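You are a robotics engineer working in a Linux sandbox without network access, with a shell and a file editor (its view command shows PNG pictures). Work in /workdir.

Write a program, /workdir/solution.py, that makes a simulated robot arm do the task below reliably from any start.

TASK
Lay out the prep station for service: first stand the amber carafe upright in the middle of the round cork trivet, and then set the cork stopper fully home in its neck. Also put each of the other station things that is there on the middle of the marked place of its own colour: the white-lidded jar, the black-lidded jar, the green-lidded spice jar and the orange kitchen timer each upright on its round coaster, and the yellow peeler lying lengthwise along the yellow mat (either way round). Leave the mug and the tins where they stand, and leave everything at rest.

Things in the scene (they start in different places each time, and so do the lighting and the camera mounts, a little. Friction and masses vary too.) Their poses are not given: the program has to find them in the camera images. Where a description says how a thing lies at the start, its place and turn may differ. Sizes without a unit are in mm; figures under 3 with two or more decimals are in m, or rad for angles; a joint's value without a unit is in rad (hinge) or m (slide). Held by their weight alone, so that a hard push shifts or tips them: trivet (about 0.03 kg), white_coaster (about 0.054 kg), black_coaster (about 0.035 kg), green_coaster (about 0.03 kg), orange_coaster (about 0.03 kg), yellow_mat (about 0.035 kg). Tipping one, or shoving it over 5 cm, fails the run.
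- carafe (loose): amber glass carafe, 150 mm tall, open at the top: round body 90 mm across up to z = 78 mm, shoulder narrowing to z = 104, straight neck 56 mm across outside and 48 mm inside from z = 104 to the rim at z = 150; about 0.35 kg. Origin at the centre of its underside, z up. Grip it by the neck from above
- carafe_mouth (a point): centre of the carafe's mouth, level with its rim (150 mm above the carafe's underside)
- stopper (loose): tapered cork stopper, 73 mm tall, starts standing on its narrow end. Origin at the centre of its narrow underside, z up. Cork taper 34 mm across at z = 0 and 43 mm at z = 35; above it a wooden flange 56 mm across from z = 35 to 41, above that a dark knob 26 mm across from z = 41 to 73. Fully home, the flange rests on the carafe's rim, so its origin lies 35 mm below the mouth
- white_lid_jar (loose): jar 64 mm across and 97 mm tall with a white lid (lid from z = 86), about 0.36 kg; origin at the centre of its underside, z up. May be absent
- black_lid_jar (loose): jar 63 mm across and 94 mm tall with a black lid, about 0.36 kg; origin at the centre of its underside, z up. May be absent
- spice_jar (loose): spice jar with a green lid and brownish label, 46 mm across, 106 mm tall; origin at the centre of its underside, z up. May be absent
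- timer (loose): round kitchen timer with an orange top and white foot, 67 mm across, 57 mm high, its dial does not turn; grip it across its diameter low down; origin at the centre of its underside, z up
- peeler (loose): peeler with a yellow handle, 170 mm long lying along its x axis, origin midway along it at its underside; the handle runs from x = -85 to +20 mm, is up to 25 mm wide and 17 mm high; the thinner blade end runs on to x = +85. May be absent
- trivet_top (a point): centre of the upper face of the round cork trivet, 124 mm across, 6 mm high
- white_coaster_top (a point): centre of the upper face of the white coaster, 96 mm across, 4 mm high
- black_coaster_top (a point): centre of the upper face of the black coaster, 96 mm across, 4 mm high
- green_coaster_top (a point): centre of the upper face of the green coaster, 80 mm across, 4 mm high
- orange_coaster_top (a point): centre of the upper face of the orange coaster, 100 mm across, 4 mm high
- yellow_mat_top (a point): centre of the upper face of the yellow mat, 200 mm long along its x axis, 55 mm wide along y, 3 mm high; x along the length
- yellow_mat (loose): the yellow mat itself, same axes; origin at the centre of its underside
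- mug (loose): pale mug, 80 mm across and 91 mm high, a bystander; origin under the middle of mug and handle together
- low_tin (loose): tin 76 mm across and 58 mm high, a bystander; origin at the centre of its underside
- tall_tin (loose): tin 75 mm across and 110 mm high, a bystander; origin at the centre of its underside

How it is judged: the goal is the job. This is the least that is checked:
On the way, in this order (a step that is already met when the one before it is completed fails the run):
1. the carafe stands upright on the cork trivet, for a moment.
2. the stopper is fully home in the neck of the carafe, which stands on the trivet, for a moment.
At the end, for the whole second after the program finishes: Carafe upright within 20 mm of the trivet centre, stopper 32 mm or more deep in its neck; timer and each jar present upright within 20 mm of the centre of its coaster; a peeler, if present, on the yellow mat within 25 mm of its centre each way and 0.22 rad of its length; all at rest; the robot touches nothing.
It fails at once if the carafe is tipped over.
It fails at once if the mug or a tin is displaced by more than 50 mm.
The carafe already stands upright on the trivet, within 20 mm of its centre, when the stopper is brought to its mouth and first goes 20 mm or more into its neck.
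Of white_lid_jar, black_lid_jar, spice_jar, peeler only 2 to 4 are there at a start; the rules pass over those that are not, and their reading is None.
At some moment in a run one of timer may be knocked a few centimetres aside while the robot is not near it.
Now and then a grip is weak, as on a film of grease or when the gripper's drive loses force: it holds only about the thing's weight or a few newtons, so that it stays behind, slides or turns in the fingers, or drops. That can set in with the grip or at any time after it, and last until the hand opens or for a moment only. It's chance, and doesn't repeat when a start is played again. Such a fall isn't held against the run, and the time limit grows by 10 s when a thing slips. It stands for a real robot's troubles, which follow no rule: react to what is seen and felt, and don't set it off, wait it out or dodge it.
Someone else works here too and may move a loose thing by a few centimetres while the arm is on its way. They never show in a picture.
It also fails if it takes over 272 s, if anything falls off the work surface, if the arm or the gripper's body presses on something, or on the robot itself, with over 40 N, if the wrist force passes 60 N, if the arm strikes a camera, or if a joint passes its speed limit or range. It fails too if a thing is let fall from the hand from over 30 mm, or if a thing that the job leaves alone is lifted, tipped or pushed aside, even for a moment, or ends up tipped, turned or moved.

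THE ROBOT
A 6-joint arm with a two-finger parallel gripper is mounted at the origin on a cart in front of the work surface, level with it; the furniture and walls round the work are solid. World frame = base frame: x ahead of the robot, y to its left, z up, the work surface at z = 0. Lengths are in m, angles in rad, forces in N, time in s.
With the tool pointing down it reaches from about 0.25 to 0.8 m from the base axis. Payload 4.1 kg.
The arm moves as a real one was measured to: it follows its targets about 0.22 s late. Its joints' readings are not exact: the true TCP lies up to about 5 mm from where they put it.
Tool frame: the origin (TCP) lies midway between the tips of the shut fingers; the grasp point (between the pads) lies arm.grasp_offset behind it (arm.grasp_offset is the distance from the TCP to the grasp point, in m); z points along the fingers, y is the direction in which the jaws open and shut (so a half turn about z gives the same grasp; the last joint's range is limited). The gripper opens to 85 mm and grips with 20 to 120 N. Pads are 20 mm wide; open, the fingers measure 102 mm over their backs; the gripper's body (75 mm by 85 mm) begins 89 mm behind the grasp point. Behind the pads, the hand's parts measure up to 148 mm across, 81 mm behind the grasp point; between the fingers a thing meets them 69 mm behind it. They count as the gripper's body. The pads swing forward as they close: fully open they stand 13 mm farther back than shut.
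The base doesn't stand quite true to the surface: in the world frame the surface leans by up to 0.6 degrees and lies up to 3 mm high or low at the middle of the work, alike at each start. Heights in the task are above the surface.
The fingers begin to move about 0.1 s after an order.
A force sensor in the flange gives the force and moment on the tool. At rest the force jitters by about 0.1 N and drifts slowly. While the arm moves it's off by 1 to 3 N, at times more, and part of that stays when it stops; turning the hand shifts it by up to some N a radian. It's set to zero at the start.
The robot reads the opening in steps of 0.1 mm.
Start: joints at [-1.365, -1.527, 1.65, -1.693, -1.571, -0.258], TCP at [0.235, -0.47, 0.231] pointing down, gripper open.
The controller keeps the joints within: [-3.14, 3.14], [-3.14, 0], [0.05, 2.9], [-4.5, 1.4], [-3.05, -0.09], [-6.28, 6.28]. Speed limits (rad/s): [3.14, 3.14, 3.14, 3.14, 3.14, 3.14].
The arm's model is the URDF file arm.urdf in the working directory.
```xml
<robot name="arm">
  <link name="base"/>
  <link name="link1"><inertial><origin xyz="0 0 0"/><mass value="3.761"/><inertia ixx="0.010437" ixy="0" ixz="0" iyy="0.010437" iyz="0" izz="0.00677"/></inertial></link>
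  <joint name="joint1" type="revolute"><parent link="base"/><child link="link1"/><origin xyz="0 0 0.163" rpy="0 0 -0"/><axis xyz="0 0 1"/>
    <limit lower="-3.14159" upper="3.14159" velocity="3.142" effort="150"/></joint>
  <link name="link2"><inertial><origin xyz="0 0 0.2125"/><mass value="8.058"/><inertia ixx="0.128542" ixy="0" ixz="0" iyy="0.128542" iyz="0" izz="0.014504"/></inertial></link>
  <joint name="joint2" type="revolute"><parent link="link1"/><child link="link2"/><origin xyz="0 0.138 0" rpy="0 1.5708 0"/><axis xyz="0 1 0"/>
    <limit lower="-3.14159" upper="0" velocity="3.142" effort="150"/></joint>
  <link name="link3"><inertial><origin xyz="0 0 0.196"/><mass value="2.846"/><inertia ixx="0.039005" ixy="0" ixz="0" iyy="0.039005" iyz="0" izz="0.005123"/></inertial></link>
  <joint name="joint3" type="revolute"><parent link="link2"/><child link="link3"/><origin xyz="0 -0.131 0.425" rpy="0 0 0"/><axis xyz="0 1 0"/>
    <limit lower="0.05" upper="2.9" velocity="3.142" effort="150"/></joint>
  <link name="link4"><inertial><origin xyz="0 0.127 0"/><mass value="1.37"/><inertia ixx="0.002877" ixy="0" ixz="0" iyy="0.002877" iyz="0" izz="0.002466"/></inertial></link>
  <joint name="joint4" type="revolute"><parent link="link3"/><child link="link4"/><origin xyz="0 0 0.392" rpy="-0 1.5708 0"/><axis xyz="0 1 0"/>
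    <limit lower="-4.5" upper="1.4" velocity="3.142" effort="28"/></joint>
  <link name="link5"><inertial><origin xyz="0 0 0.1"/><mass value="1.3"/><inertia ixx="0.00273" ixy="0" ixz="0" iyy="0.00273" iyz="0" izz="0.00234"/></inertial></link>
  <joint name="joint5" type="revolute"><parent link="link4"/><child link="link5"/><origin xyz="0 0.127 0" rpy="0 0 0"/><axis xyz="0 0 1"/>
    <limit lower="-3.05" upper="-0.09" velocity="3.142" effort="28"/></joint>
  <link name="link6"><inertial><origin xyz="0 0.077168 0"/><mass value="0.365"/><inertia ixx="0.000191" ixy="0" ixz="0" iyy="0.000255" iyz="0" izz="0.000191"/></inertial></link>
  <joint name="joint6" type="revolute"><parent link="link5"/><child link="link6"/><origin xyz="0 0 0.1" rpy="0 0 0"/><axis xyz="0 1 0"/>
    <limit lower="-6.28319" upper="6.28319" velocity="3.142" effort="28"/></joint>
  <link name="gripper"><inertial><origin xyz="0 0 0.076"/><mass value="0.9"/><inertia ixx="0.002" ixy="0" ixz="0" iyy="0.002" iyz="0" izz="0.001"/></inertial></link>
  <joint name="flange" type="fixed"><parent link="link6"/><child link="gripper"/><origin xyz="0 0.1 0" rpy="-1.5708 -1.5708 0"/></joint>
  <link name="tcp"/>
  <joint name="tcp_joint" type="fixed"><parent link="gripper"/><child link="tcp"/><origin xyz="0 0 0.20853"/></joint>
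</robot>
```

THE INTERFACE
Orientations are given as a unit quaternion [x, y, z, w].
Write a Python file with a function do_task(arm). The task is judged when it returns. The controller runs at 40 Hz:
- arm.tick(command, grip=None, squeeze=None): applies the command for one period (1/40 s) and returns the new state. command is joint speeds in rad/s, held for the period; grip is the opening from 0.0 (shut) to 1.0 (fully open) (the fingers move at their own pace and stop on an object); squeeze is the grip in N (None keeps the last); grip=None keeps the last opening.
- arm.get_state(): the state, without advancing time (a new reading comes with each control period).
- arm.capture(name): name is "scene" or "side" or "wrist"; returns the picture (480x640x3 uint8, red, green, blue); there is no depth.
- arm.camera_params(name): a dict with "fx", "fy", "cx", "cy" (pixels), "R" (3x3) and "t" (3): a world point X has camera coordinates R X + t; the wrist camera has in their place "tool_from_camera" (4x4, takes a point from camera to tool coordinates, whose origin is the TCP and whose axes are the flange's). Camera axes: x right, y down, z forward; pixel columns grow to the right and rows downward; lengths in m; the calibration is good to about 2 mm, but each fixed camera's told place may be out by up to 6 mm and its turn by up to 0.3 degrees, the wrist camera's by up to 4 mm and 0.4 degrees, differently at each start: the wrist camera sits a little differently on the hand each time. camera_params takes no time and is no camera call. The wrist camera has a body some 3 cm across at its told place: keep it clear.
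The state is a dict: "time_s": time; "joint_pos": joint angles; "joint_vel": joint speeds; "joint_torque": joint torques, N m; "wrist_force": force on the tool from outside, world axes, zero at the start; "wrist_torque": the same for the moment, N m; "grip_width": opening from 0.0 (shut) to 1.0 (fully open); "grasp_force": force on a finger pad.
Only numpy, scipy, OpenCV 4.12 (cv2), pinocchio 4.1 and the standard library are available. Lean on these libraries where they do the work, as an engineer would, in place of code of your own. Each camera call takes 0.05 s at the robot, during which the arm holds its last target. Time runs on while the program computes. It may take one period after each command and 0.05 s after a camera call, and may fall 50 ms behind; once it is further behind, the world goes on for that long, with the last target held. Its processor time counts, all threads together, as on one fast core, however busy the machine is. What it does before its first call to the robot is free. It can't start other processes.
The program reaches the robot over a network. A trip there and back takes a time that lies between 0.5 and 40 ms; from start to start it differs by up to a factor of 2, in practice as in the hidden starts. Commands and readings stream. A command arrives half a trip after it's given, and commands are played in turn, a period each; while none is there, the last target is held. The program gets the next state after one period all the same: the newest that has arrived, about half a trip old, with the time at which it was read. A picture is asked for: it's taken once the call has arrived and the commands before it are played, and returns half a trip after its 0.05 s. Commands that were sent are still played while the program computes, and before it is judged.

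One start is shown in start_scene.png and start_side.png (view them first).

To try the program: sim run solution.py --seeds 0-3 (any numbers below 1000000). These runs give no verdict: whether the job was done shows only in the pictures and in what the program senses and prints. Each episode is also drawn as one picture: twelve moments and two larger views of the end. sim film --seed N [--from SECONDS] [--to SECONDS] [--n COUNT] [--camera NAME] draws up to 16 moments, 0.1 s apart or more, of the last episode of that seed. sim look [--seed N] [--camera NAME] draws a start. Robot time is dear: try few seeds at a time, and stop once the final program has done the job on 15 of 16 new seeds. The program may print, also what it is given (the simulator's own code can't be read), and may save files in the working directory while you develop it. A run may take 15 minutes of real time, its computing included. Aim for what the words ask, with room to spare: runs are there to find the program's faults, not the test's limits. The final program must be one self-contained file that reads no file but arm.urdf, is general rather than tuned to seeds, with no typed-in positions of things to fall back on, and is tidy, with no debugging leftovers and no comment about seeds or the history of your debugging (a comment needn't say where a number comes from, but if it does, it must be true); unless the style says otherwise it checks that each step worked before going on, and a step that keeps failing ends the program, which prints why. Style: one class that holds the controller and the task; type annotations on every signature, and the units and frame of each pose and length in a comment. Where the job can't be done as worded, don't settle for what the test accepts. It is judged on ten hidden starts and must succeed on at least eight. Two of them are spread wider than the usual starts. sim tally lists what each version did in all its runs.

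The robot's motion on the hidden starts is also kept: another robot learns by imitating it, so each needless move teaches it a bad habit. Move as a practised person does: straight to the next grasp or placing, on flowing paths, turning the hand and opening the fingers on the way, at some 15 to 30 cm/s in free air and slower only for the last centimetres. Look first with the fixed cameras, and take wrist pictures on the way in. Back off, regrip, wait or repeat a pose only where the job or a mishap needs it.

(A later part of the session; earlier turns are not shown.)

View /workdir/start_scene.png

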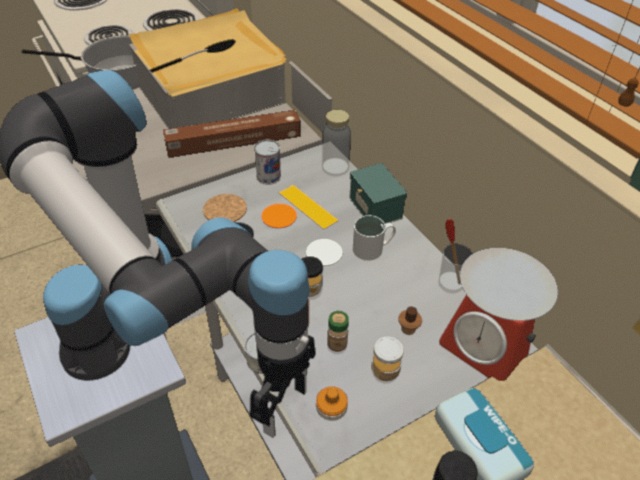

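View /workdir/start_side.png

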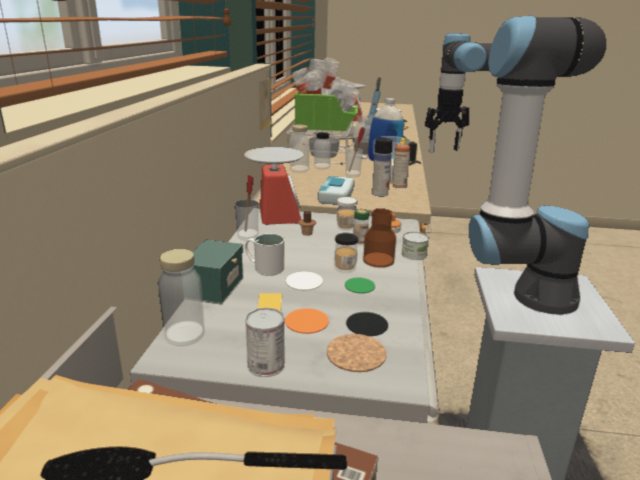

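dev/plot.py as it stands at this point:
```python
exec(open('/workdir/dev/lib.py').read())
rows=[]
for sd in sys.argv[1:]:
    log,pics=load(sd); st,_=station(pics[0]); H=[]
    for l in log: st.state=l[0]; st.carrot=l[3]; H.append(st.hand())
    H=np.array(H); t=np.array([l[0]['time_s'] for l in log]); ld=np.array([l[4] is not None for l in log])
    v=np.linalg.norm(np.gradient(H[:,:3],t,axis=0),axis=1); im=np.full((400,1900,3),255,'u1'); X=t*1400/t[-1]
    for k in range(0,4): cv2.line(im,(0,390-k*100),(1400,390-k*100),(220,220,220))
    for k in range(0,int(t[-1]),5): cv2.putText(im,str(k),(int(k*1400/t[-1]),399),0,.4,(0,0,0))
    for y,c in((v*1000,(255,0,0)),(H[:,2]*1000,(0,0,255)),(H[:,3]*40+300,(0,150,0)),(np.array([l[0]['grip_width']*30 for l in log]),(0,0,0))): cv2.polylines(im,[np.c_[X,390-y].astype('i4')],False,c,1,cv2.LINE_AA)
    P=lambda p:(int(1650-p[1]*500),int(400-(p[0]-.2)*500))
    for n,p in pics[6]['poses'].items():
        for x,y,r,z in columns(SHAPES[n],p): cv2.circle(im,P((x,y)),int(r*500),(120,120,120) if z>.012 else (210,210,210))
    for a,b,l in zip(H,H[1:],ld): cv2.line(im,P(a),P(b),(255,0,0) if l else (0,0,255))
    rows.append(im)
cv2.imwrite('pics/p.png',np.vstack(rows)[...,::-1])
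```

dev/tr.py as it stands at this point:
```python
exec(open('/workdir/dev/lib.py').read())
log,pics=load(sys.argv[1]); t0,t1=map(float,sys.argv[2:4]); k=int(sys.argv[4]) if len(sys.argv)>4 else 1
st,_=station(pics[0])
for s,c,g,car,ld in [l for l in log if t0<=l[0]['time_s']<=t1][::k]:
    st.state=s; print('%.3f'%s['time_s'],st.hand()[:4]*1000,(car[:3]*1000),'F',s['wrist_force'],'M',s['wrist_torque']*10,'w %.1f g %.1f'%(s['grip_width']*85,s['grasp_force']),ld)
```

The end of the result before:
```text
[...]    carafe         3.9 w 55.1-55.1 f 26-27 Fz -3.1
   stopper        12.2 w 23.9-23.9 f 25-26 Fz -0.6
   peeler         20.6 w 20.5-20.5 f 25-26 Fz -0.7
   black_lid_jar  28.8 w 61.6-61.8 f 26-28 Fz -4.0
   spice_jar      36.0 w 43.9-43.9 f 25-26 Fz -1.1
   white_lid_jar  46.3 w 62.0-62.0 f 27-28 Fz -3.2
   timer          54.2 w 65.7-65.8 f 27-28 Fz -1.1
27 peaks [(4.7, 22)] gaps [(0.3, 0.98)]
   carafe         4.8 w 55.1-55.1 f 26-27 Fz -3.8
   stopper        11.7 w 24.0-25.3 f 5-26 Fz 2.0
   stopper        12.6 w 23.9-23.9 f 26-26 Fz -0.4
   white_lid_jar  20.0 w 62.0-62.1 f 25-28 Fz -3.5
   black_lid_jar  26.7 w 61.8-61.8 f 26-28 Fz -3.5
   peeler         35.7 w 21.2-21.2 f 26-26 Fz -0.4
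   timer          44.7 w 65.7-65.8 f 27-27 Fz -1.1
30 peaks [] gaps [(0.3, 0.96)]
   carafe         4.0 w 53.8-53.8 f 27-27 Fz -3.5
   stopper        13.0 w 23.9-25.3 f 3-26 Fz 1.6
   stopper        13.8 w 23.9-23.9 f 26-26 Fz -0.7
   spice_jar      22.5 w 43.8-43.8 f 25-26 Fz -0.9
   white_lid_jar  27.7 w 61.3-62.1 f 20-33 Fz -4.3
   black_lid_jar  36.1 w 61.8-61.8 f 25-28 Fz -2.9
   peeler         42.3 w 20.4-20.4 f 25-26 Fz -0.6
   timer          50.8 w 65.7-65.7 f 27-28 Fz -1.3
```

View /workdir/pics/film_80_28.png

```bash
cd /workdir && python dev/plot.py 28 30 27; python dev/tr.py 30 26.5 33 4; sim film --seed 28 --from 36 --to 42 --n 12 --camera side
```

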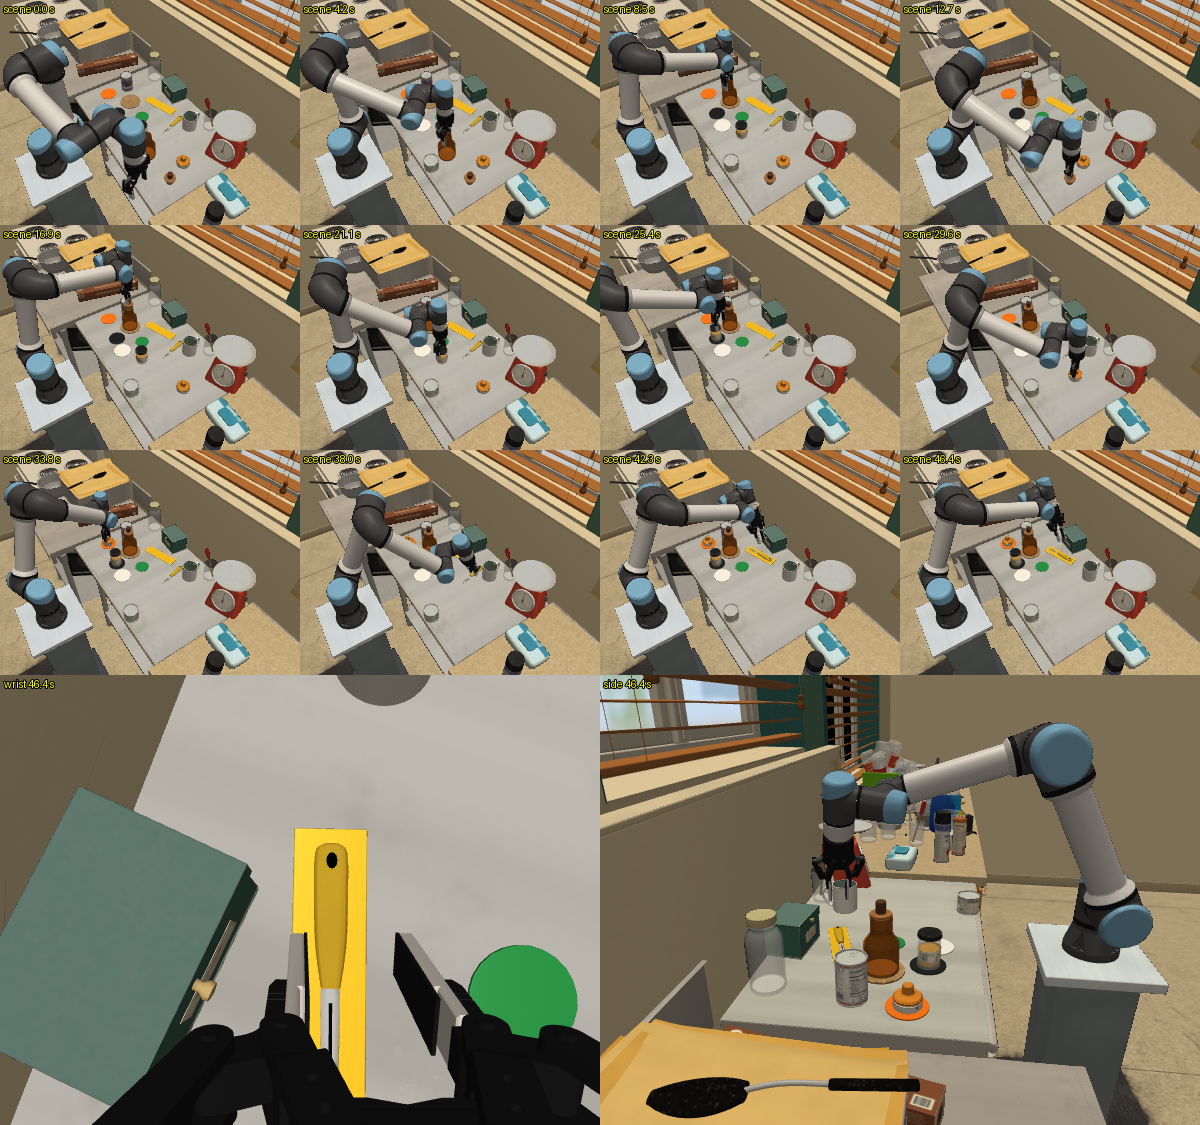

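```text
26.508 [ 409.6 -116.3  114.9 -916.7] [ 409.  -118.2   75.3] F [-0.4  0.3  1. ] M [-0.4  0.1  0.2] w 84.9 g 0.0 None
26.608 [ 409.  -118.   105.5 -916.5] [ 409.5 -117.5   65.4] F [0.2 0.  0.4] M [-0.2  0.   0. ] w 84.9 g 0.0 None
26.708 [ 408.8 -118.6   95.6 -916.4] [ 409.5 -117.5   55.4] F [-0.1  0.1 -0.3] M [-0.2 -0.1  0. ] w 84.9 g 0.0 None
26.808 [ 408.9 -118.5   85.7 -916.3] [ 409.5 -117.5   45.4] F [-0.4 -0.1  0.5] M [-0.1 -0.1  0.2] w 84.9 g 0.0 None
26.908 [ 409.2 -118.3   75.7 -916.3] [ 409.5 -117.5   45.1] F [-1.  -0.3  0.4] M [ 0.1 -0.1  0.1] w 84.9 g 0.0 None
27.008 [ 409.5 -117.9   65.9 -916.3] [ 409.5 -117.5   45.1] F [-0.9 -0.1 -0.3] M [ 0.1 -0.1  0. ] w 84.9 g 0.0 None
27.108 [ 409.6 -117.7   57.1 -916.3] [ 409.5 -117.5   45.1] F [-1.2 -0.3  0.2] M [ 0.  -0.2  0.1] w 84.9 g 0.0 None
27.208 [ 409.5 -117.5   50.5 -916.3] [ 409.5 -117.5   45.1] F [-0.7 -0.3 -0.7] M [-0.  -0.1 -0. ] w 84.9 g 0.0 None
27.308 [ 409.5 -117.5   47.1 -916.3] [ 409.5 -117.5   45.1] F [-0.6 -0.2 -0.1] M [-0.  -0.3  0.2] w 84.9 g 0.0 None
27.458 [ 409.5 -117.5   45.4 -916.3] [ 409.5 -117.5   45.1] F [-0.6  0.   0.1] M [-0.1 -0.3  0.3] w 82.6 g 0.0 None
27.617 [ 409.8 -117.6   45.4 -916.3] [ 409.5 -117.5   45.1] F [-1.6  0.5  8. ] M [1.6 1.6 0.3] w 62.1 g 24.9 None
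27.717 [ 409.8 -117.6   45.4 -916.2] [ 409.5 -117.5   45.1] F [-1.7  1.   6.9] M [2.7 1.9 0.2] w 62.1 g 24.9 white_lid_jar
27.867 [ 409.7 -117.6   45.3 -916.3] [ 409.5 -117.5   58.6] F [ 0.1 -0.   3.3] M [ 0.1 -1.8  0.2] w 62.0 g 26.1 white_lid_jar
27.967 [ 409.7 -117.6   45.4 -916.3] [ 406.1 -113.8   73.8] F [ 0.  -0.1 -0.6] M [-0.7 -2.3  0.2] w 62.0 g 25.8 white_lid_jar
28.067 [ 409.3 -117.3   46.5 -916.3] [389.3 -94.4  77.4] F [ 0.2 -0.1 -2.9] M [ 0.2 -1.2  0.1] w 62.0 g 25.1 white_lid_jar
28.167 [ 408.8 -116.8   51.2 -916.3] [375.7 -72.6  81.3] F [ 0.5 -0.6 -2.9] M [-0.7 -1.5  0.1] w 62.0 g 22.7 white_lid_jar
28.267 [ 406.3 -113.9   59.4 -916.5] [366.5 -48.6  85.2] F [ 0.2 -1.  -5.7] M [-3.  -1.6 -0. ] w 61.3 g 32.9 white_lid_jar
28.367 [ 399.7 -105.5   68.4 -916.6] [363.4 -23.1  88.5] F [ 0.1 -0.8 -3.6] M [-2.  -1.2 -0.1] w 61.3 g 32.9 white_lid_jar
28.517 [ 384.3  -80.6   78.6 -916.7] [369.7  15.1  91.3] F [-0.8 -0.3 -3.4] M [ 1.1  0.8 -0.1] w 61.3 g 32.9 white_lid_jar
28.617 [ 375.2  -59.4   82.8 -916.7] [379.4  39.2  91.3] F [-0.5 -0.6 -5.4] M [-1.   1.2 -0.2] w 61.3 g 32.9 white_lid_jar
28.717 [ 370.   -35.7   86.2 -916.6] [391.5  62.2  90. ] F [-1.5 -1.  -6.4] M [-0.6  1.4  0.1] w 61.3 g 32.9 white_lid_jar
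28.817 [ 369.8  -11.2   88.6 -916.5] [404.1  83.2  87.9] F [-1.1 -0.8 -5. ] M [-0.2  1.6 -0.1] w 61.3 g 32.9 white_lid_jar
28.917 [ 374.2   12.9   90.  -916.3] [418.  105.1  84.9] F [-1.3  0.6 -4.2] M [0.1 1.3 0.1] w 61.3 g 32.9 white_lid_jar
29.067 [ 387.3   47.6   90.  -916.1] [428.6 123.7  82.1] F [-0.6 -0.1 -3.6] M [0.1 0.8 0.1] w 61.3 g 32.9 white_lid_jar
29.167 [ 398.1   68.8   88.8 -916.1] [435.  136.8  80.1] F [-0.1  0.5 -4.4] M [0.6 0.1 0.1] w 61.3 g 32.9 white_lid_jar
29.267 [ 409.    88.2   86.9 -916.1] [436.6 140.1  75.9] F [-0.3  0.4 -4.8] M [ 0.6 -0.4  0. ] w 61.3 g 32.9 white_lid_jar
29.425 [ 423.7  114.4   83.2 -916. ] [436.6 140.1  68.4] F [-0.1  0.9 -4.8] M [ 1.6 -1.3  0.1] w 61.3 g 32.9 white_lid_jar
29.525 [ 429.9  126.4   80.6 -915.9] [436.7 139.8  63.4] F [-0.1  0.5 -4.9] M [ 1.  -0.8  0.2] w 61.3 g 32.9 white_lid_jar
29.625 [ 433.7  134.2   77.2 -915.9] [436.7 139.4  58.4] F [ 0.1  0.2 -4. ] M [ 1.3 -0.9  0.1] w 61.3 g 32.9 white_lid_jar
29.725 [ 435.5  138.1   72.9 -916. ] [436.8 139.   53.6] F [-0.5  0.  -4.3] M [ 1.1 -0.6  0.1] w 61.3 g 32.9 white_lid_jar
29.875 [ 436.2  139.5   65.7 -916.2] [436.2 139.4  71.4] F [-0.9 -0.5 -4.4] M [ 0.2 -0.1  0.1] w 61.3 g 32.9 white_lid_jar
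29.975 [ 436.2  139.5   63.4 -916.2] [436.2 138.7  92.7] F [-0.  -0.7 -4.5] M [-0.2 -1.2 -0. ] w 61.3 g 32.9 white_lid_jar
30.125 [ 435.9  139.4   66.7 -916.2] [436.2 138.   94.6] F [-0.8  0.1 -5.5] M [-0.2  0.   0.1] w 61.3 g 32.9 white_lid_jar
30.225 [ 435.9  139.3   72.  -916.1] [436.2 138.   89.6] F [-0.4  0.7 -5.3] M [-0.2 -0.1  0.1] w 61.3 g 32.9 white_lid_jar
30.325 [ 436.   139.    80.2 -916.2] [436.2 138.   84.6] F [-0.5  0.1 -4.8] M [-0.2 -0.  -0. ] w 61.3 g 32.9 white_lid_jar
30.425 [ 436.2  138.6   87.4 -916.2] [436.2 138.   79.6] F [ 0.2 -0.2 -3.6] M [ 0.  -0.   0.1] w 61.3 g 32.9 white_lid_jar
30.525 [ 436.2  138.2   90.1 -916.2] [436.2 138.   74.6] F [-0.3 -0.1 -4.1] M [-0.2  0.1  0. ] w 61.3 g 32.9 white_lid_jar
30.625 [ 436.1  138.1   88.2 -916.3] [436.2 138.   72.2] F [-0.4 -0.4 -4.2] M [-0.1 -0.  -0. ] w 61.3 g 32.9 white_lid_jar
30.725 [ 436.   138.    84.1 -916.3] [436.2 138.   71.4] F [-0.6 -0.1 -4.2] M [0.  0.  0.3] w 61.3 g 32.9 white_lid_jar
30.825 [ 435.9  138.    79.6 -916.3] [436.2 138.   70.6] F [-0.5 -0.4 -4.5] M [-0.  -0.1  0. ] w 61.3 g 32.9 white_lid_jar
30.925 [ 436.   138.    75.8 -916.3] [436.1 138.   69.8] F [-0.6  0.1 -5.1] M [ 0.  -0.2  0.1] w 61.3 g 32.9 white_lid_jar
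31.025 [ 435.9  138.    73.1 -916.3] [436.1 138.   69. ] F [-0.   0.1 -4.5] M [-0.  -0.2  0.1] w 61.3 g 32.9 white_lid_jar
31.125 [ 435.8  138.    71.5 -916.3] [436.1 138.   68.2] F [-0.   0.1 -4.2] M [ 0.2 -0.2  0.1] w 61.3 g 32.9 white_lid_jar
31.225 [ 435.8  138.    70.4 -916.3] [436.1 138.   67.4] F [-0.2 -0.1 -4.1] M [-0.  -0.1  0. ] w 61.3 g 32.9 white_lid_jar
31.325 [ 435.8  138.    69.6 -916.3] [436.1 138.   66.6] F [-0.1  0.3 -4.2] M [-0.1 -0.1  0. ] w 61.3 g 32.9 white_lid_jar
31.425 [ 435.8  138.    68.7 -916.3] [436.  138.   65.8] F [-0.2  0.  -4.2] M [-0.2 -0.2  0.2] w 61.3 g 32.9 white_lid_jar
31.525 [ 435.8  138.    67.9 -916.3] [436. 138.  65.] F [-0.1  0.5 -4.4] M [-0.1 -0.1  0.1] w 61.3 g 32.9 white_lid_jar
31.625 [ 435.8  138.    67.1 -916.3] [436.  138.   64.2] F [-0.   0.2 -4.2] M [ 0.1  0.  -0. ] w 61.3 g 32.9 white_lid_jar
31.725 [ 435.7  138.    66.3 -916.3] [436.  138.   63.4] F [-0.1 -0.2 -4.2] M [0.1 0.2 0. ] w 61.3 g 32.9 white_lid_jar
31.825 [ 435.7  138.    65.5 -916.3] [435.9 138.   62.6] F [-0.3  0.1 -4.4] M [-0.  -0.2  0.2] w 61.3 g 32.9 white_lid_jar
31.925 [ 435.7  138.    64.7 -916.3] [435.9 138.   61.8] F [-0.3  0.1 -4.7] M [-0.1  0.1  0.3] w 61.3 g 32.9 white_lid_jar
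32.025 [ 435.7  138.    63.9 -916.3] [435.9 138.   61. ] F [-0.5  0.1 -4.6] M [-0.3 -0.   0.1] w 61.3 g 32.9 white_lid_jar
32.125 [ 435.8  138.1   63.3 -916.3] [435.7 138.   63.6] F [-2.1  0.2  3.7] M [-0.6  5.2 -0. ] w 61.3 g 33.7 None
32.333 [ 435.8  138.    63.3 -916.3] [435.7 138.   63.6] F [-0.6 -0.   0.3] M [-0.1  0.   0.1] w 79.7 g 0.0 None
32.483 [ 435.7  138.    63.5 -916.3] [435.7 138.   72.6] F [-0.6 -0.2  0.2] M [-0.2 -0.1  0.1] w 82.0 g 0.0 None
32.583 [ 435.7  138.    63.6 -916.3] [435.7 138.   90.6] F [-0.6  0.   0.1] M [-0.1 -0.2  0.1] w 82.0 g 0.0 None
32.683 [ 435.6  138.    64.5 -916.3] [435.7 138.  108.6] F [-0.6 -0.1 -0.1] M [ 0.1 -0.3  0.1] w 82.0 g 0.0 None
32.783 [ 435.5  138.    68.5 -916.3] [435.6 133.2 124.1] F [-0.8  0.3 -1.1] M [-0.3  0.   0.2] w 82.0 g 0.0 None
32.883 [ 435.6  138.    77.5 -916.3] [435.5 107.6 129.1] F [-0.2 -0.1 -1.2] M [-0.1  0.1  0. ] w 82.0 g 0.0 None
32.983 [ 435.9  137.3   91.1 -916.2] [435.4  82.1 134.1] F [-0.2  0.8 -0.6] M [0.5 0.  0.2] w 82.0 g 0.0 None
picture: /workdir/pics/part_1_28.png
```

View /workdir/pics/part_1_28.png

View /workdir/pics/p.png

```bash
cd /workdir && python dev/tr.py 28 34 42 6; python dev/tr.py 27 11.2 13.4 2; python dev/tr.py 27 4.2 5.2 1
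```

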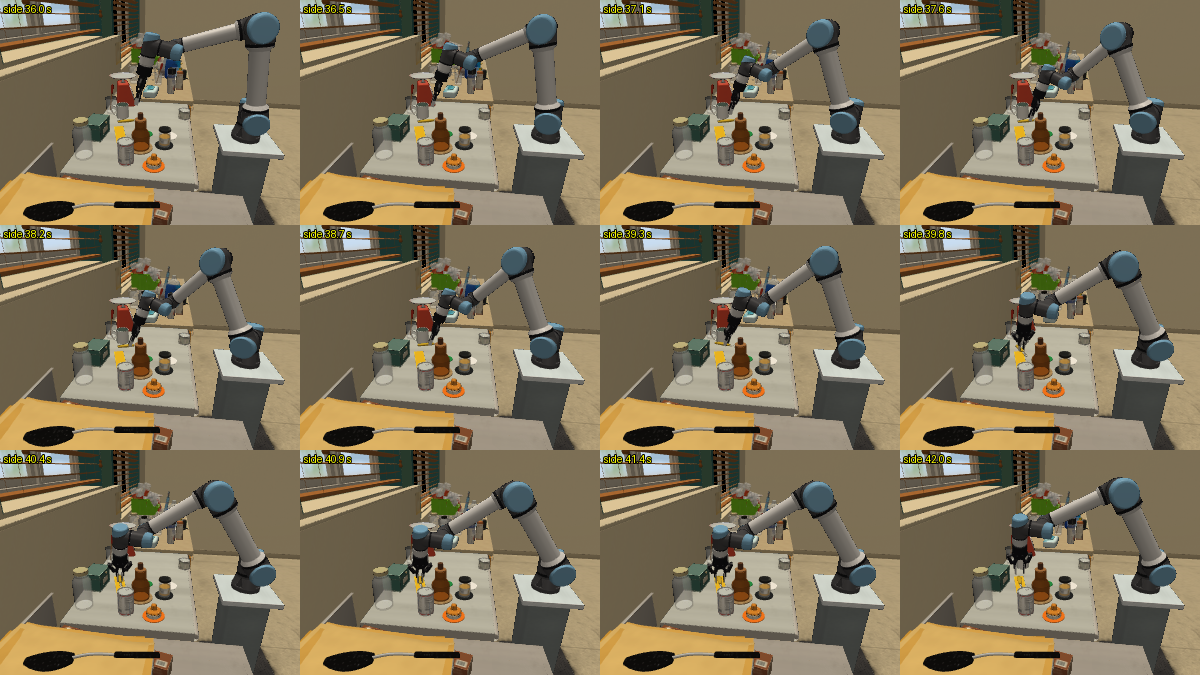

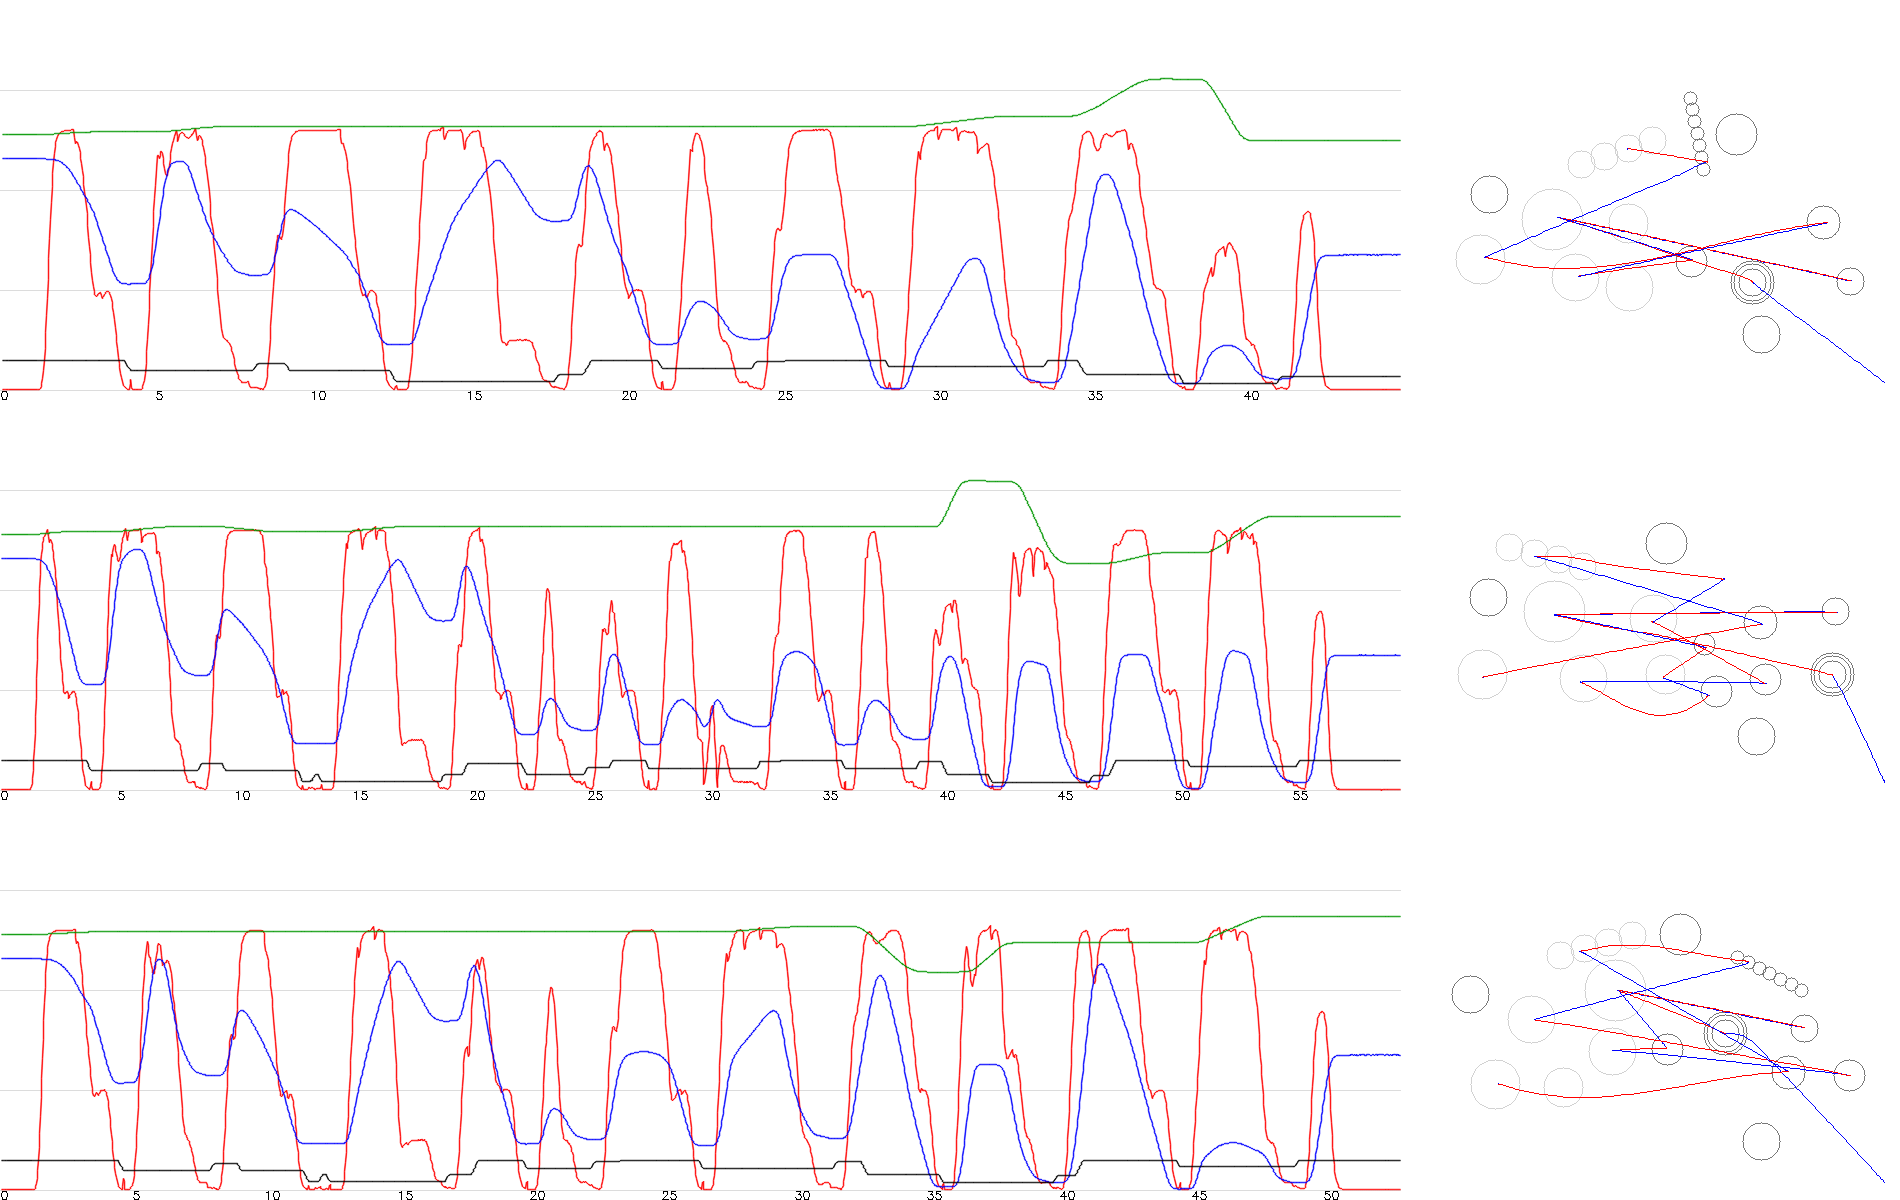

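```text
34.017 [ 485.4  329.9    8.5 -654.5] [485.4 329.9  48.5] F [ 0.4 -0.  -0.4] M [-0.2 -0.1 -0. ] w 84.9 g 0.0 None
34.167 [ 485.3  329.8   14.5 -654.5] [485.4 329.9  75.5] F [-0.   0.3 -1. ] M [-0.1  0.   0. ] w 84.9 g 0.0 None
34.317 [ 485.5  329.9   31.9 -654.4] [492.4 313.4 103.6] F [ 0.   0.7 -0.1] M [-0.3  0.   0.2] w 84.9 g 0.0 None
34.467 [ 486.2  329.1   56.9 -652.4] [502.7 289.  132.2] F [-0.5  0.8 -0.4] M [0.3 0.2 0.1] w 84.9 g 0.0 None
34.617 [ 489.5  322.    84.1 -637. ] [513.  264.6 160.9] F [-1.   0.4 -0.1] M [ 0.6  0.2 -0.1] w 84.9 g 0.0 None
34.767 [ 497.   304.7  112.3 -601.1] [523.3 240.3 189.6] F [0.7 0.7 0. ] M [ 0.4  0.2 -0.1] w 67.9 g 0.0 None
34.917 [ 506.9  281.7  140.8 -553.9] [534.  214.8 215.7] F [ 0.1  0.1 -0.9] M [0.1 0.4 0.1] w 45.6 g 0.0 None
35.067 [ 517.1  257.6  169.4 -504. ] [549.2 178.9 216.6] F [ 0.3  0.6 -0.4] M [ 0.2  0.7 -0.1] w 44.0 g 0.0 None
35.217 [ 528.   232.   195.2 -451. ] [564.3 143.  216.8] F [-0.1  1.   1.6] M [0.5 1.1 0. ] w 44.0 g 0.0 None
35.367 [ 540.5  202.2  210.8 -389.1] [579.5 107.  217. ] F [0.9 1.1 1. ] M [0.5 1.6 0.3] w 44.0 g 0.0 None
35.517 [ 554.8  168.2  215.6 -318.8] [593.3  74.2 201.2] F [-0.4  0.6  0.2] M [0.4 2.  0.1] w 44.0 g 0.0 None
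35.667 [ 569.8  132.9  215.2 -246. ] [607.2  41.5 185.2] F [-0.8  2.   1.6] M [ 0.1  2.1 -0. ] w 44.0 g 0.0 None
35.817 [ 584.4   98.4  208.7 -174.7] [621.    8.7 169.2] F [-1.1  1.7  0.3] M [-0.1  2.7 -0. ] w 44.0 g 0.0 None
35.967 [ 598.5   65.1  195.6 -105.8] [634.8 -24.  153.1] F [-0.6  1.8  0.7] M [-0.1  3.2 -0. ] w 44.0 g 0.0 None
36.117 [612.3  32.3 180.1 -37.9] [648.6 -56.8 137.1] F [-0.2  0.7 -0.4] M [-0.3  3.6  0.1] w 44.0 g 0.0 None
36.325 [631.2 -12.7 158.1  54.9] [663.3 -82.7 104.5] F [-0.2  1.   0.2] M [-0.6  4.2  0.2] w 44.0 g 0.0 None
36.475 [644.  -42.8 141.3 117.3] [670.5 -98.3  84. ] F [-1.6 -0.   1.1] M [-1.5  4.4 -0.1] w 44.0 g 0.0 None
36.675 [659.  -75.  113.2 187.4] [ 677.4 -114.6   62.6] F [-1.4 -0.2 -0.3] M [-2.6  4.8 -0.3] w 44.0 g 0.0 None
36.825 [667.5 -91.6  92.6 226.1] [ 677.4 -114.6   47.6] F [-1.1  0.7  0.4] M [-2.2  5.  -0.1] w 44.0 g 0.0 None
36.975 [ 673.4 -104.6   74.5  254.2] [ 677.4 -114.6   30.1] F [-1.1  0.8  0.6] M [-2.2  5.1 -0.1] w 44.0 g 0.0 None
37.175 [ 676.9 -113.2   53.3  272. ] [ 677.4 -114.6   12.6] F [-1.3  0.5  0.2] M [-2.4  5.1 -0.1] w 44.0 g 0.0 None
37.325 [ 677.5 -114.5   38.2  275. ] [ 677.4 -114.6    6.2] F [-0.5  1.   0.6] M [-2.1  5.1 -0.1] w 44.0 g 0.0 None
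37.533 [ 677.5 -114.6   18.4  275.7] [ 676.2 -114.2    6.2] F [-1.3  1.3  0.4] M [-2.1  5.5  0.2] w 44.0 g 0.0 None
37.683 [ 677.4 -114.6    9.7  275.5] [ 676.2 -114.2    6.2] F [-0.8  0.9  0.2] M [-2.2  5.5  0.1] w 44.0 g 0.0 None
37.833 [ 677.1 -114.5    6.7  272.5] [ 676.2 -114.2    6.2] F [-0.9  1.1  1. ] M [-2.2  5.4  0.1] w 44.0 g 0.0 None
38.083 [ 676.3 -114.3    6.2  264.4] [ 676.2 -114.2    6.2] F [-1.5  1.7  3.2] M [-1.1  3.9  0.4] w 19.6 g 16.6 None
38.283 [ 676.4 -114.2    6.4  263.2] [ 676.2 -114.2   10.7] F [-0.   1.1  2.1] M [-1.5  3.1  0.1] w 18.7 g 25.6 peeler
38.433 [ 676.3 -114.2    6.4  263.1] [ 676.6 -111.6   34.7] F [-0.4  1.2  1. ] M [-1.9  4.4 -0.1] w 18.7 g 25.5 peeler
38.583 [ 676.  -114.1    9.3  262. ] [679.9 -91.5  39.1] F [-1.   0.7 -0.9] M [-2.6  6.5 -0. ] w 18.7 g 25.4 peeler
38.733 [ 676.5 -111.9   20.3  237.9] [683.2 -71.4  42.7] F [-0.3  0.6 -0.3] M [-3.   6.5 -0.4] w 18.7 g 25.4 peeler
38.883 [ 678.3 -102.3   32.5  142.3] [687.1 -48.   45.5] F [-1.2 -0.1  0.3] M [-2.2  6.3 -0.3] w 18.7 g 25.4 peeler
39.092 [682.  -79.   40.2 -81.2] [691.6 -22.4  46.3] F [-0.5 -0.4 -0.6] M [-0.3  6.7 -0.2] w 18.7 g 25.4 peeler
39.242 [ 685.3  -58.9   43.  -274.2] [695.2  -1.2  45.4] F [-0.9  0.6 -0.2] M [ 1.3  6.2 -0.1] w 18.7 g 25.4 peeler
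39.442 [ 690.1  -31.3   44.8 -530.4] [699.6  25.6  42.3] F [-0.4 -0.2 -0.3] M [ 2.4  5.8 -0.4] w 18.7 g 25.4 peeler
39.592 [ 693.9   -9.9   44.4 -727.7] [702.9  45.7  39.3] F [-0.5  1.  -1. ] M [ 4.1  4.9 -0.1] w 18.7 g 25.4 peeler
39.792 [ 698.7   17.9   42.1 -990.8] [703.   46.   29.3] F [0.5 2.5 0.1] M [5.8 3.2 0.2] w 18.7 g 25.4 peeler
39.942 [  701.5    34.7    39.  -1149.6] [702.6  45.8  21.8] F [0.8 1.  0.2] M [6.6 2.3 0.1] w 18.7 g 25.4 peeler
40.092 [  702.8    43.4    33.8 -1232.6] [702.2  45.7  14.3] F [ 0.2  1.1 -0. ] M [6.6 1.8 0.1] w 18.7 g 25.4 peeler
40.300 [  702.7    45.7    24.2 -1254.7] [702.1  45.7  13.2] F [-0.9  0.8 -0.1] M [ 6.2  1.8 -0.1] w 18.7 g 25.4 peeler
40.450 [  702.3    45.7    17.9 -1254.2] [702.1  45.7  12. ] F [-0.4  0.6 -0.4] M [6.2 2.2 0.1] w 18.7 g 25.4 peeler
40.600 [  702.1    45.7    14.1 -1252.9] [702.1  45.7  10.8] F [-0.4  0.4 -0.2] M [ 6.1  2.1 -0.3] w 18.7 g 25.4 peeler
40.750 [  702.1    45.7    12.7 -1252.5] [702.1  45.7   9.6] F [-0.6  0.7 -0. ] M [ 6.   2.1 -0.2] w 18.7 g 25.4 peeler
40.900 [  702.1    45.7    11.5 -1252.4] [702.1  45.7   8.4] F [-0.6  0.5  0.2] M [ 6.   2.  -0.1] w 18.7 g 25.4 peeler
41.100 [  702.3    45.6    10.9 -1252.4] [702.1  45.7  11.3] F [-0.4  0.5  1. ] M [4.3 1.2 0.1] w 21.2 g 3.3 None
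41.350 [  702.1    45.7    11.2 -1252.4] [702.1  45.7  20.3] F [-0.6  0.7  0.4] M [ 5.2  1.8 -0.1] w 38.7 g 0.0 None
41.500 [  702.1    45.7    11.5 -1252.4] [702.1  45.7  47.3] F [-0.3  0.5  0.1] M [ 5.3  1.8 -0.2] w 38.7 g 0.0 None
41.650 [  702.     45.7    16.1 -1252.4] [702.1  45.7  74.3] F [-0.3  0.3 -0.9] M [ 5.5  1.7 -0.1] w 38.7 g 0.0 None
41.800 [  702.1    45.7    31.5 -1252.4] [702.1  45.7 101.3] F [-0.6  0.7 -0. ] M [ 5.6  1.8 -0.1] w 38.7 g 0.0 None
41.950 [  702.4    45.7    55.8 -1252.4] [702.1  45.7 128.3] F [-1.3  1.1  0. ] M [ 5.1  1.8 -0.3] w 38.7 g 0.0 None
11.217 [  544.7  -308.6    51.6 -1047.2] [ 545.  -308.3   46.1] F [-0.1  0.7  0.3] M [ 0.  -0.  -0.1] w 54.0 g 0.0 None
11.267 [  544.8  -308.6    49.5 -1047.2] [ 545.  -308.3   46.1] F [ 0.   0.6 -0.1] M [ 0.   0.1 -0. ] w 54.0 g 0.0 None
11.317 [  544.8  -308.5    48.  -1047.2] [ 545.  -308.3   46.1] F [-0.3  0.3 -0.1] M [0.  0.2 0. ] w 54.0 g 0.0 None
11.367 [  544.9  -308.4    47.1 -1047.2] [ 545.  -308.3   46.1] F [-0.2  0.3  0. ] M [ 0.1  0.  -0. ] w 54.0 g 0.0 None
11.467 [  545.   -308.4    46.4 -1047.2] [ 545.  -308.3   46.1] F [0.1 0.2 0.2] M [-0.1 -0.1 -0. ] w 51.6 g 0.0 None
11.567 [  545.   -308.3    46.2 -1047.2] [ 545.  -308.3   46.1] F [-0.1  0.2  0.2] M [-0.  -0.1  0. ] w 36.9 g 0.0 None
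11.617 [  545.   -308.3    46.1 -1047.2] [ 545.  -308.3   46.1] F [-0.1  0.2  0.3] M [ 0.2  0.1 -0.1] w 29.4 g 0.0 None
11.667 [  545.1  -308.4    46.2 -1047.2] [ 545.  -308.3   46.1] F [-1.3  0.2  2.7] M [0.2 3.  0.1] w 24.0 g 25.8 None
11.717 [  545.1  -308.4    46.3 -1047.2] [ 545.  -308.3   46.1] F [-0.5  0.6  2.9] M [ 0.8  1.6 -0. ] w 24.0 g 25.9 None
11.817 [  545.1  -308.4    46.3 -1047.2] [ 545.  -308.3   46.1] F [-0.6  0.7  2.9] M [ 0.8  1.5 -0.1] w 24.0 g 25.9 stopper
11.867 [  545.1  -308.4    46.3 -1047.2] [ 545.  -308.3   55.1] F [-0.   0.4  2.2] M [0.3 0.4 0.1] w 24.0 g 25.5 stopper
11.917 [  545.1  -308.4    46.2 -1047.2] [ 545.  -308.3   64.1] F [-0.1  0.3  0.2] M [ 0.1 -0.  -0. ] w 25.2 g 6.6 stopper
11.967 [  545.1  -308.4    46.2 -1047.2] [ 545.  -308.3   46.3] F [-0.   0.3 -0.2] M [-0.2 -0.3  0. ] w 25.3 g 5.2 None
12.017 [  545.   -308.3    46.3 -1047.2] [ 545.  -308.3   46.3] F [-0.2  0.5 -0.1] M [ 0.  -0.1 -0. ] w 25.3 g 5.2 None
12.067 [  545.   -308.3    46.4 -1047.2] [ 545.  -308.3   46.3] F [-0.3  0.4  0.3] M [ 0.1  0.1 -0. ] w 27.6 g 0.0 None
12.117 [  545.   -308.3    46.5 -1047.2] [ 545.  -308.3   46.3] F [-0.2  0.2  0.1] M [0.  0.1 0.1] w 34.9 g 0.0 None
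12.167 [  545.   -308.3    46.6 -1047.2] [ 545.  -308.3   46.3] F [-0.4  0.2  0.4] M [-0.1  0.1  0.1] w 42.4 g 0.0 None
12.217 [  545.   -308.4    46.6 -1047.2] [ 545.  -308.3   46.3] F [-0.2 -0.   0.2] M [-0.1  0.2  0.1] w 43.9 g 0.0 None
12.325 [  545.   -308.3    46.5 -1047.2] [ 545.  -308.3   46.3] F [-0.2  0.1  0.1] M [0.  0.  0.1] w 43.5 g 0.0 None
12.425 [  545.   -308.3    46.4 -1047.2] [ 545.  -308.3   46.3] F [-0.3  0.2  0.1] M [-0.   0.1  0. ] w 29.4 g 0.0 None
12.475 [  545.1  -308.5    46.5 -1047.2] [ 545.  -308.3   46.3] F [-0.3  0.4  1.3] M [-0.4 -0.1 -0.1] w 23.9 g 25.9 None
12.525 [  545.2  -308.5    46.6 -1047.2] [ 545.  -308.3   46.3] F [-0.2 -0.1  2.5] M [-0.5 -0.3 -0. ] w 23.9 g 26.1 None
12.575 [  545.2  -308.5    46.6 -1047.2] [ 545.  -308.3   46.3] F [-0.1 -0.1  2.3] M [-0.4 -0.2  0. ] w 23.9 g 26.1 None
12.675 [  545.2  -308.5    46.6 -1047.2] [ 545.  -308.3   46.3] F [-0.3  0.1  2.3] M [-0.3 -0.1 -0. ] w 23.9 g 26.1 stopper
12.775 [  545.2  -308.5    46.6 -1047.2] [ 545.  -308.3   46.3] F [-0.2  0.1  2.4] M [-0.3 -0.1 -0. ] w 23.9 g 26.1 stopper
12.825 [  545.2  -308.5    46.6 -1047.2] [ 545.  -308.3   55.3] F [-0.3 -0.1  2.3] M [-0.4 -0.1  0. ] w 23.9 g 26.1 stopper
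12.875 [  545.2  -308.5    46.6 -1047.2] [ 545.  -308.3   64.3] F [-0.2 -0.1  2.3] M [-0.4 -0.1  0. ] w 23.9 g 26.1 stopper
12.925 [  545.2  -308.5    46.6 -1047.2] [ 545.  -308.3   73.3] F [-0.  -0.2  1.3] M [-0.6 -0.7  0.1] w 23.9 g 26.0 stopper
12.975 [  545.   -308.4    46.7 -1047.2] [ 547.  -298.4   79.8] F [-0.2  0.3 -0.9] M [ 0.  -0.1  0. ] w 23.9 g 25.9 stopper
13.025 [  544.9  -308.3    47.2 -1047.2] [ 549.3 -287.2   86. ] F [-0.3 -0.1 -1.1] M [-0.1  0.  -0. ] w 23.9 g 25.9 stopper
13.075 [  544.9  -308.2    48.6 -1047.2] [ 551.5 -276.    92.2] F [-0.5  0.  -1. ] M [-0.  0. -0.] w 23.9 g 25.9 stopper
13.125 [  544.9  -307.9    51.  -1047.3] [ 553.7 -264.7   98.3] F [ 0.1 -0.5 -1.2] M [-0.3 -0.   0. ] w 23.9 g 25.9 stopper
13.175 [  545.1  -307.2    54.6 -1047.4] [ 556.  -253.5  104.4] F [ 0.4 -1.  -1.2] M [-0.7  0.2  0. ] w 23.9 g 25.9 stopper
13.225 [  545.5  -305.5    59.4 -1047.5] [ 558.2 -242.2  110.5] F [ 0.3 -0.9 -1.5] M [-1.1  0.2  0. ] w 23.9 g 25.9 stopper
13.275 [  546.1  -302.6    65.1 -1047.6] [ 560.5 -230.9  116.5] F [-0.  -0.2 -1. ] M [-1.1  0.3  0.1] w 23.9 g 25.9 stopper
13.325 [  547.2  -298.1    71.5 -1047.7] [ 562.8 -219.6  122.5] F [ 0.4 -0.  -0.7] M [-1.3  0.5 -0.1] w 23.9 g 25.9 stopper
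13.375 [  548.6  -291.8    78.1 -1047.8] [ 565.  -208.2  128.3] F [-0.5 -0.3 -1.3] M [-1.3  0.2 -0.1] w 23.9 g 25.9 stopper
4.208 [  532.9  -150.8   113.  -1047.2] [ 532.9 -150.7  106.6] F [-0.1 -0.1 -0.1] M [-0.1  0.1 -0.1] w 84.9 g 0.0 None
4.233 [  532.9  -150.8   111.7 -1047.2] [ 532.9 -150.7  106.6] F [-0.1  0.4  0. ] M [-0.   0.  -0.1] w 84.9 g 0.0 None
4.258 [  532.9  -150.7   110.6 -1047.2] [ 532.9 -150.7  106.6] F [-0.2  0.3  0.1] M [-0.1  0.  -0. ] w 84.9 g 0.0 None
4.283 [  532.9  -150.7   109.7 -1047.2] [ 532.9 -150.7  106.6] F [-0.8 -0.2  0.1] M [ 0.   0.1 -0.1] w 84.9 g 0.0 None
4.308 [  532.9  -150.8   109.  -1047.2] [ 532.9 -150.7  106.6] F [-0.3  0.3  0. ] M [-0.1  0.2 -0.2] w 84.9 g 0.0 None
4.333 [  532.9  -150.7   108.4 -1047.2] [ 532.9 -150.7  106.6] F [-0.4  0.4  0.1] M [ 0.   0.1 -0.1] w 84.9 g 0.0 None
4.358 [  532.9  -150.7   107.9 -1047.2] [ 532.9 -150.7  106.6] F [-0.   0.6  0.1] M [ 0.1  0.  -0. ] w 84.9 g 0.0 None
4.383 [  532.9  -150.7   107.5 -1047.2] [ 532.9 -150.7  106.6] F [-0.1  0.9  0.2] M [-0.   0.1  0. ] w 84.9 g 0.0 None
4.467 [  532.9  -150.7   107.  -1047.2] [ 532.9 -150.7  106.6] F [0.1 0.4 0.2] M [ 0.  -0.1 -0.1] w 84.5 g 0.0 None
4.492 [  532.9  -150.7   106.9 -1047.2] [ 532.9 -150.7  106.6] F [-0.1  0.7  0.2] M [ 0.1 -0.1  0.1] w 81.5 g 0.0 None
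4.567 [  532.9  -150.7   106.7 -1047.2] [ 532.9 -150.7  106.6] F [-0.1  0.8  0.3] M [ 0.2  0.  -0. ] w 70.5 g 0.0 None
4.592 [  532.9  -150.7   106.7 -1047.2] [ 532.9 -150.7  106.6] F [0.2 0.8 0.1] M [ 0.2 -0.   0. ] w 66.7 g 0.0 None
4.617 [  532.9  -150.7   106.7 -1047.2] [ 532.9 -150.7  106.6] F [0.  0.8 0.1] M [ 0.2 -0.1 -0. ] w 63.0 g 0.0 None
4.642 [  532.9  -150.7   106.7 -1047.2] [ 532.9 -150.7  106.6] F [-0.1  0.7  0.4] M [ 0.1 -0.1  0.1] w 59.2 g 0.0 None
4.667 [  533.1  -150.7   106.7 -1047.2] [ 532.9 -150.7  106.6] F [-7.8 -0.2 21.6] M [-3.  20.7 -0. ] w 55.6 g 15.0 None
4.692 [  533.2  -150.9   107.1 -1047.2] [ 532.9 -150.7  108.1] F [0.7 0.5 4.1] M [-0.2 -1.3  0.1] w 55.1 g 26.4 None
4.717 [  533.2  -150.9   107.1 -1047.2] [ 532.9 -150.7  108.1] F [0.6 0.4 4.5] M [-0.4 -0.7  0.1] w 55.1 g 26.4 None
4.742 [  533.2  -150.9   107.1 -1047.2] [ 532.9 -150.7  108.1] F [0.3 0.6 5.3] M [ 0.2 -0.4  0. ] w 55.1 g 26.5 None
4.767 [  533.2  -150.9   107.1 -1047.2] [ 532.9 -150.7  108.1] F [0.4 0.7 5.4] M [ 0.4 -0.3  0.3] w 55.1 g 26.5 carafe
4.842 [  533.2  -150.9   107.1 -1047.2] [ 532.9 -150.7  108.1] F [0.8 0.5 4.4] M [-0.3 -1.5  0.1] w 55.1 g 26.5 carafe
4.867 [  533.2  -150.9   107.1 -1047.2] [ 532.9 -150.7  112.6] F [0.9 0.4 3.8] M [-0.4 -1.9  0.1] w 55.1 g 26.4 carafe
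4.892 [  533.2  -150.9   107.1 -1047.2] [ 532.9 -150.7  117.1] F [ 1.  -0.2  3.3] M [-0.9 -2.7  0. ] w 55.1 g 26.4 carafe
4.917 [  533.2  -150.9   107.1 -1047.2] [ 532.9 -150.7  121.6] F [1.  0.2 2.6] M [-0.9 -2.4  0. ] w 55.1 g 26.3 carafe
4.942 [  533.2  -150.9   107.1 -1047.2] [ 532.9 -150.7  126.1] F [ 1.1 -0.   1.9] M [-1.  -2.3  0. ] w 55.1 g 26.2 carafe
4.967 [  533.1  -150.8   107.2 -1047.2] [ 532.9 -150.7  130.6] F [0.8 0.1 0.7] M [-0.7 -2.1 -0.1] w 55.1 g 26.1 carafe
4.992 [  533.   -150.8   107.2 -1047.2] [ 532.9 -150.7  135.1] F [ 0.5  0.2 -1.2] M [-0.4 -1.5  0. ] w 55.1 g 26.0 carafe
5.017 [  532.9  -150.7   107.2 -1047.2] [ 533.6 -148.9  140.8] F [ 0.4  0.5 -3. ] M [ 0.1 -1.1  0. ] w 55.1 g 26.0 carafe
5.042 [  532.8  -150.7   107.3 -1047.2] [ 534.5 -146.6  146.8] F [-0.1  0.3 -4.4] M [-0.2  0.2  0. ] w 55.1 g 26.2 carafe
5.067 [  532.7  -150.6   107.6 -1047.2] [ 535.4 -144.4  152.8] F [-0.3  0.6 -4.3] M [0.5 0.5 0.1] w 55.1 g 26.2 carafe
5.092 [  532.6  -150.6   108.  -1047.2] [ 536.3 -142.1  158.8] F [-0.   0.3 -4.5] M [0.1 0.1 0.1] w 55.1 g 26.2 carafe
5.117 [  532.6  -150.5   108.7 -1047.2] [ 537.2 -139.8  164.8] F [-0.1  0.1 -4.4] M [-0.3 -0.1  0. ] w 55.1 g 26.2 carafe
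5.142 [  532.6  -150.5   109.6 -1047.2] [ 538.1 -137.5  170.9] F [-0.2  0.2 -5. ] M [-0.   0.1 -0.1] w 55.1 g 26.2 carafe
5.167 [  532.6  -150.5   110.8 -1047.2] [ 539.  -135.2  176.9] F [ 0.1  0.2 -4.3] M [-0.   0.1  0.1] w 55.1 g 26.2 carafe
5.192 [  532.6  -150.4   112.4 -1047.2] [ 539.9 -132.9  182.9] F [-0.3 -0.2 -4.8] M [-0.2 -0.  -0.1] w 55.1 g 26.2 carafe
```

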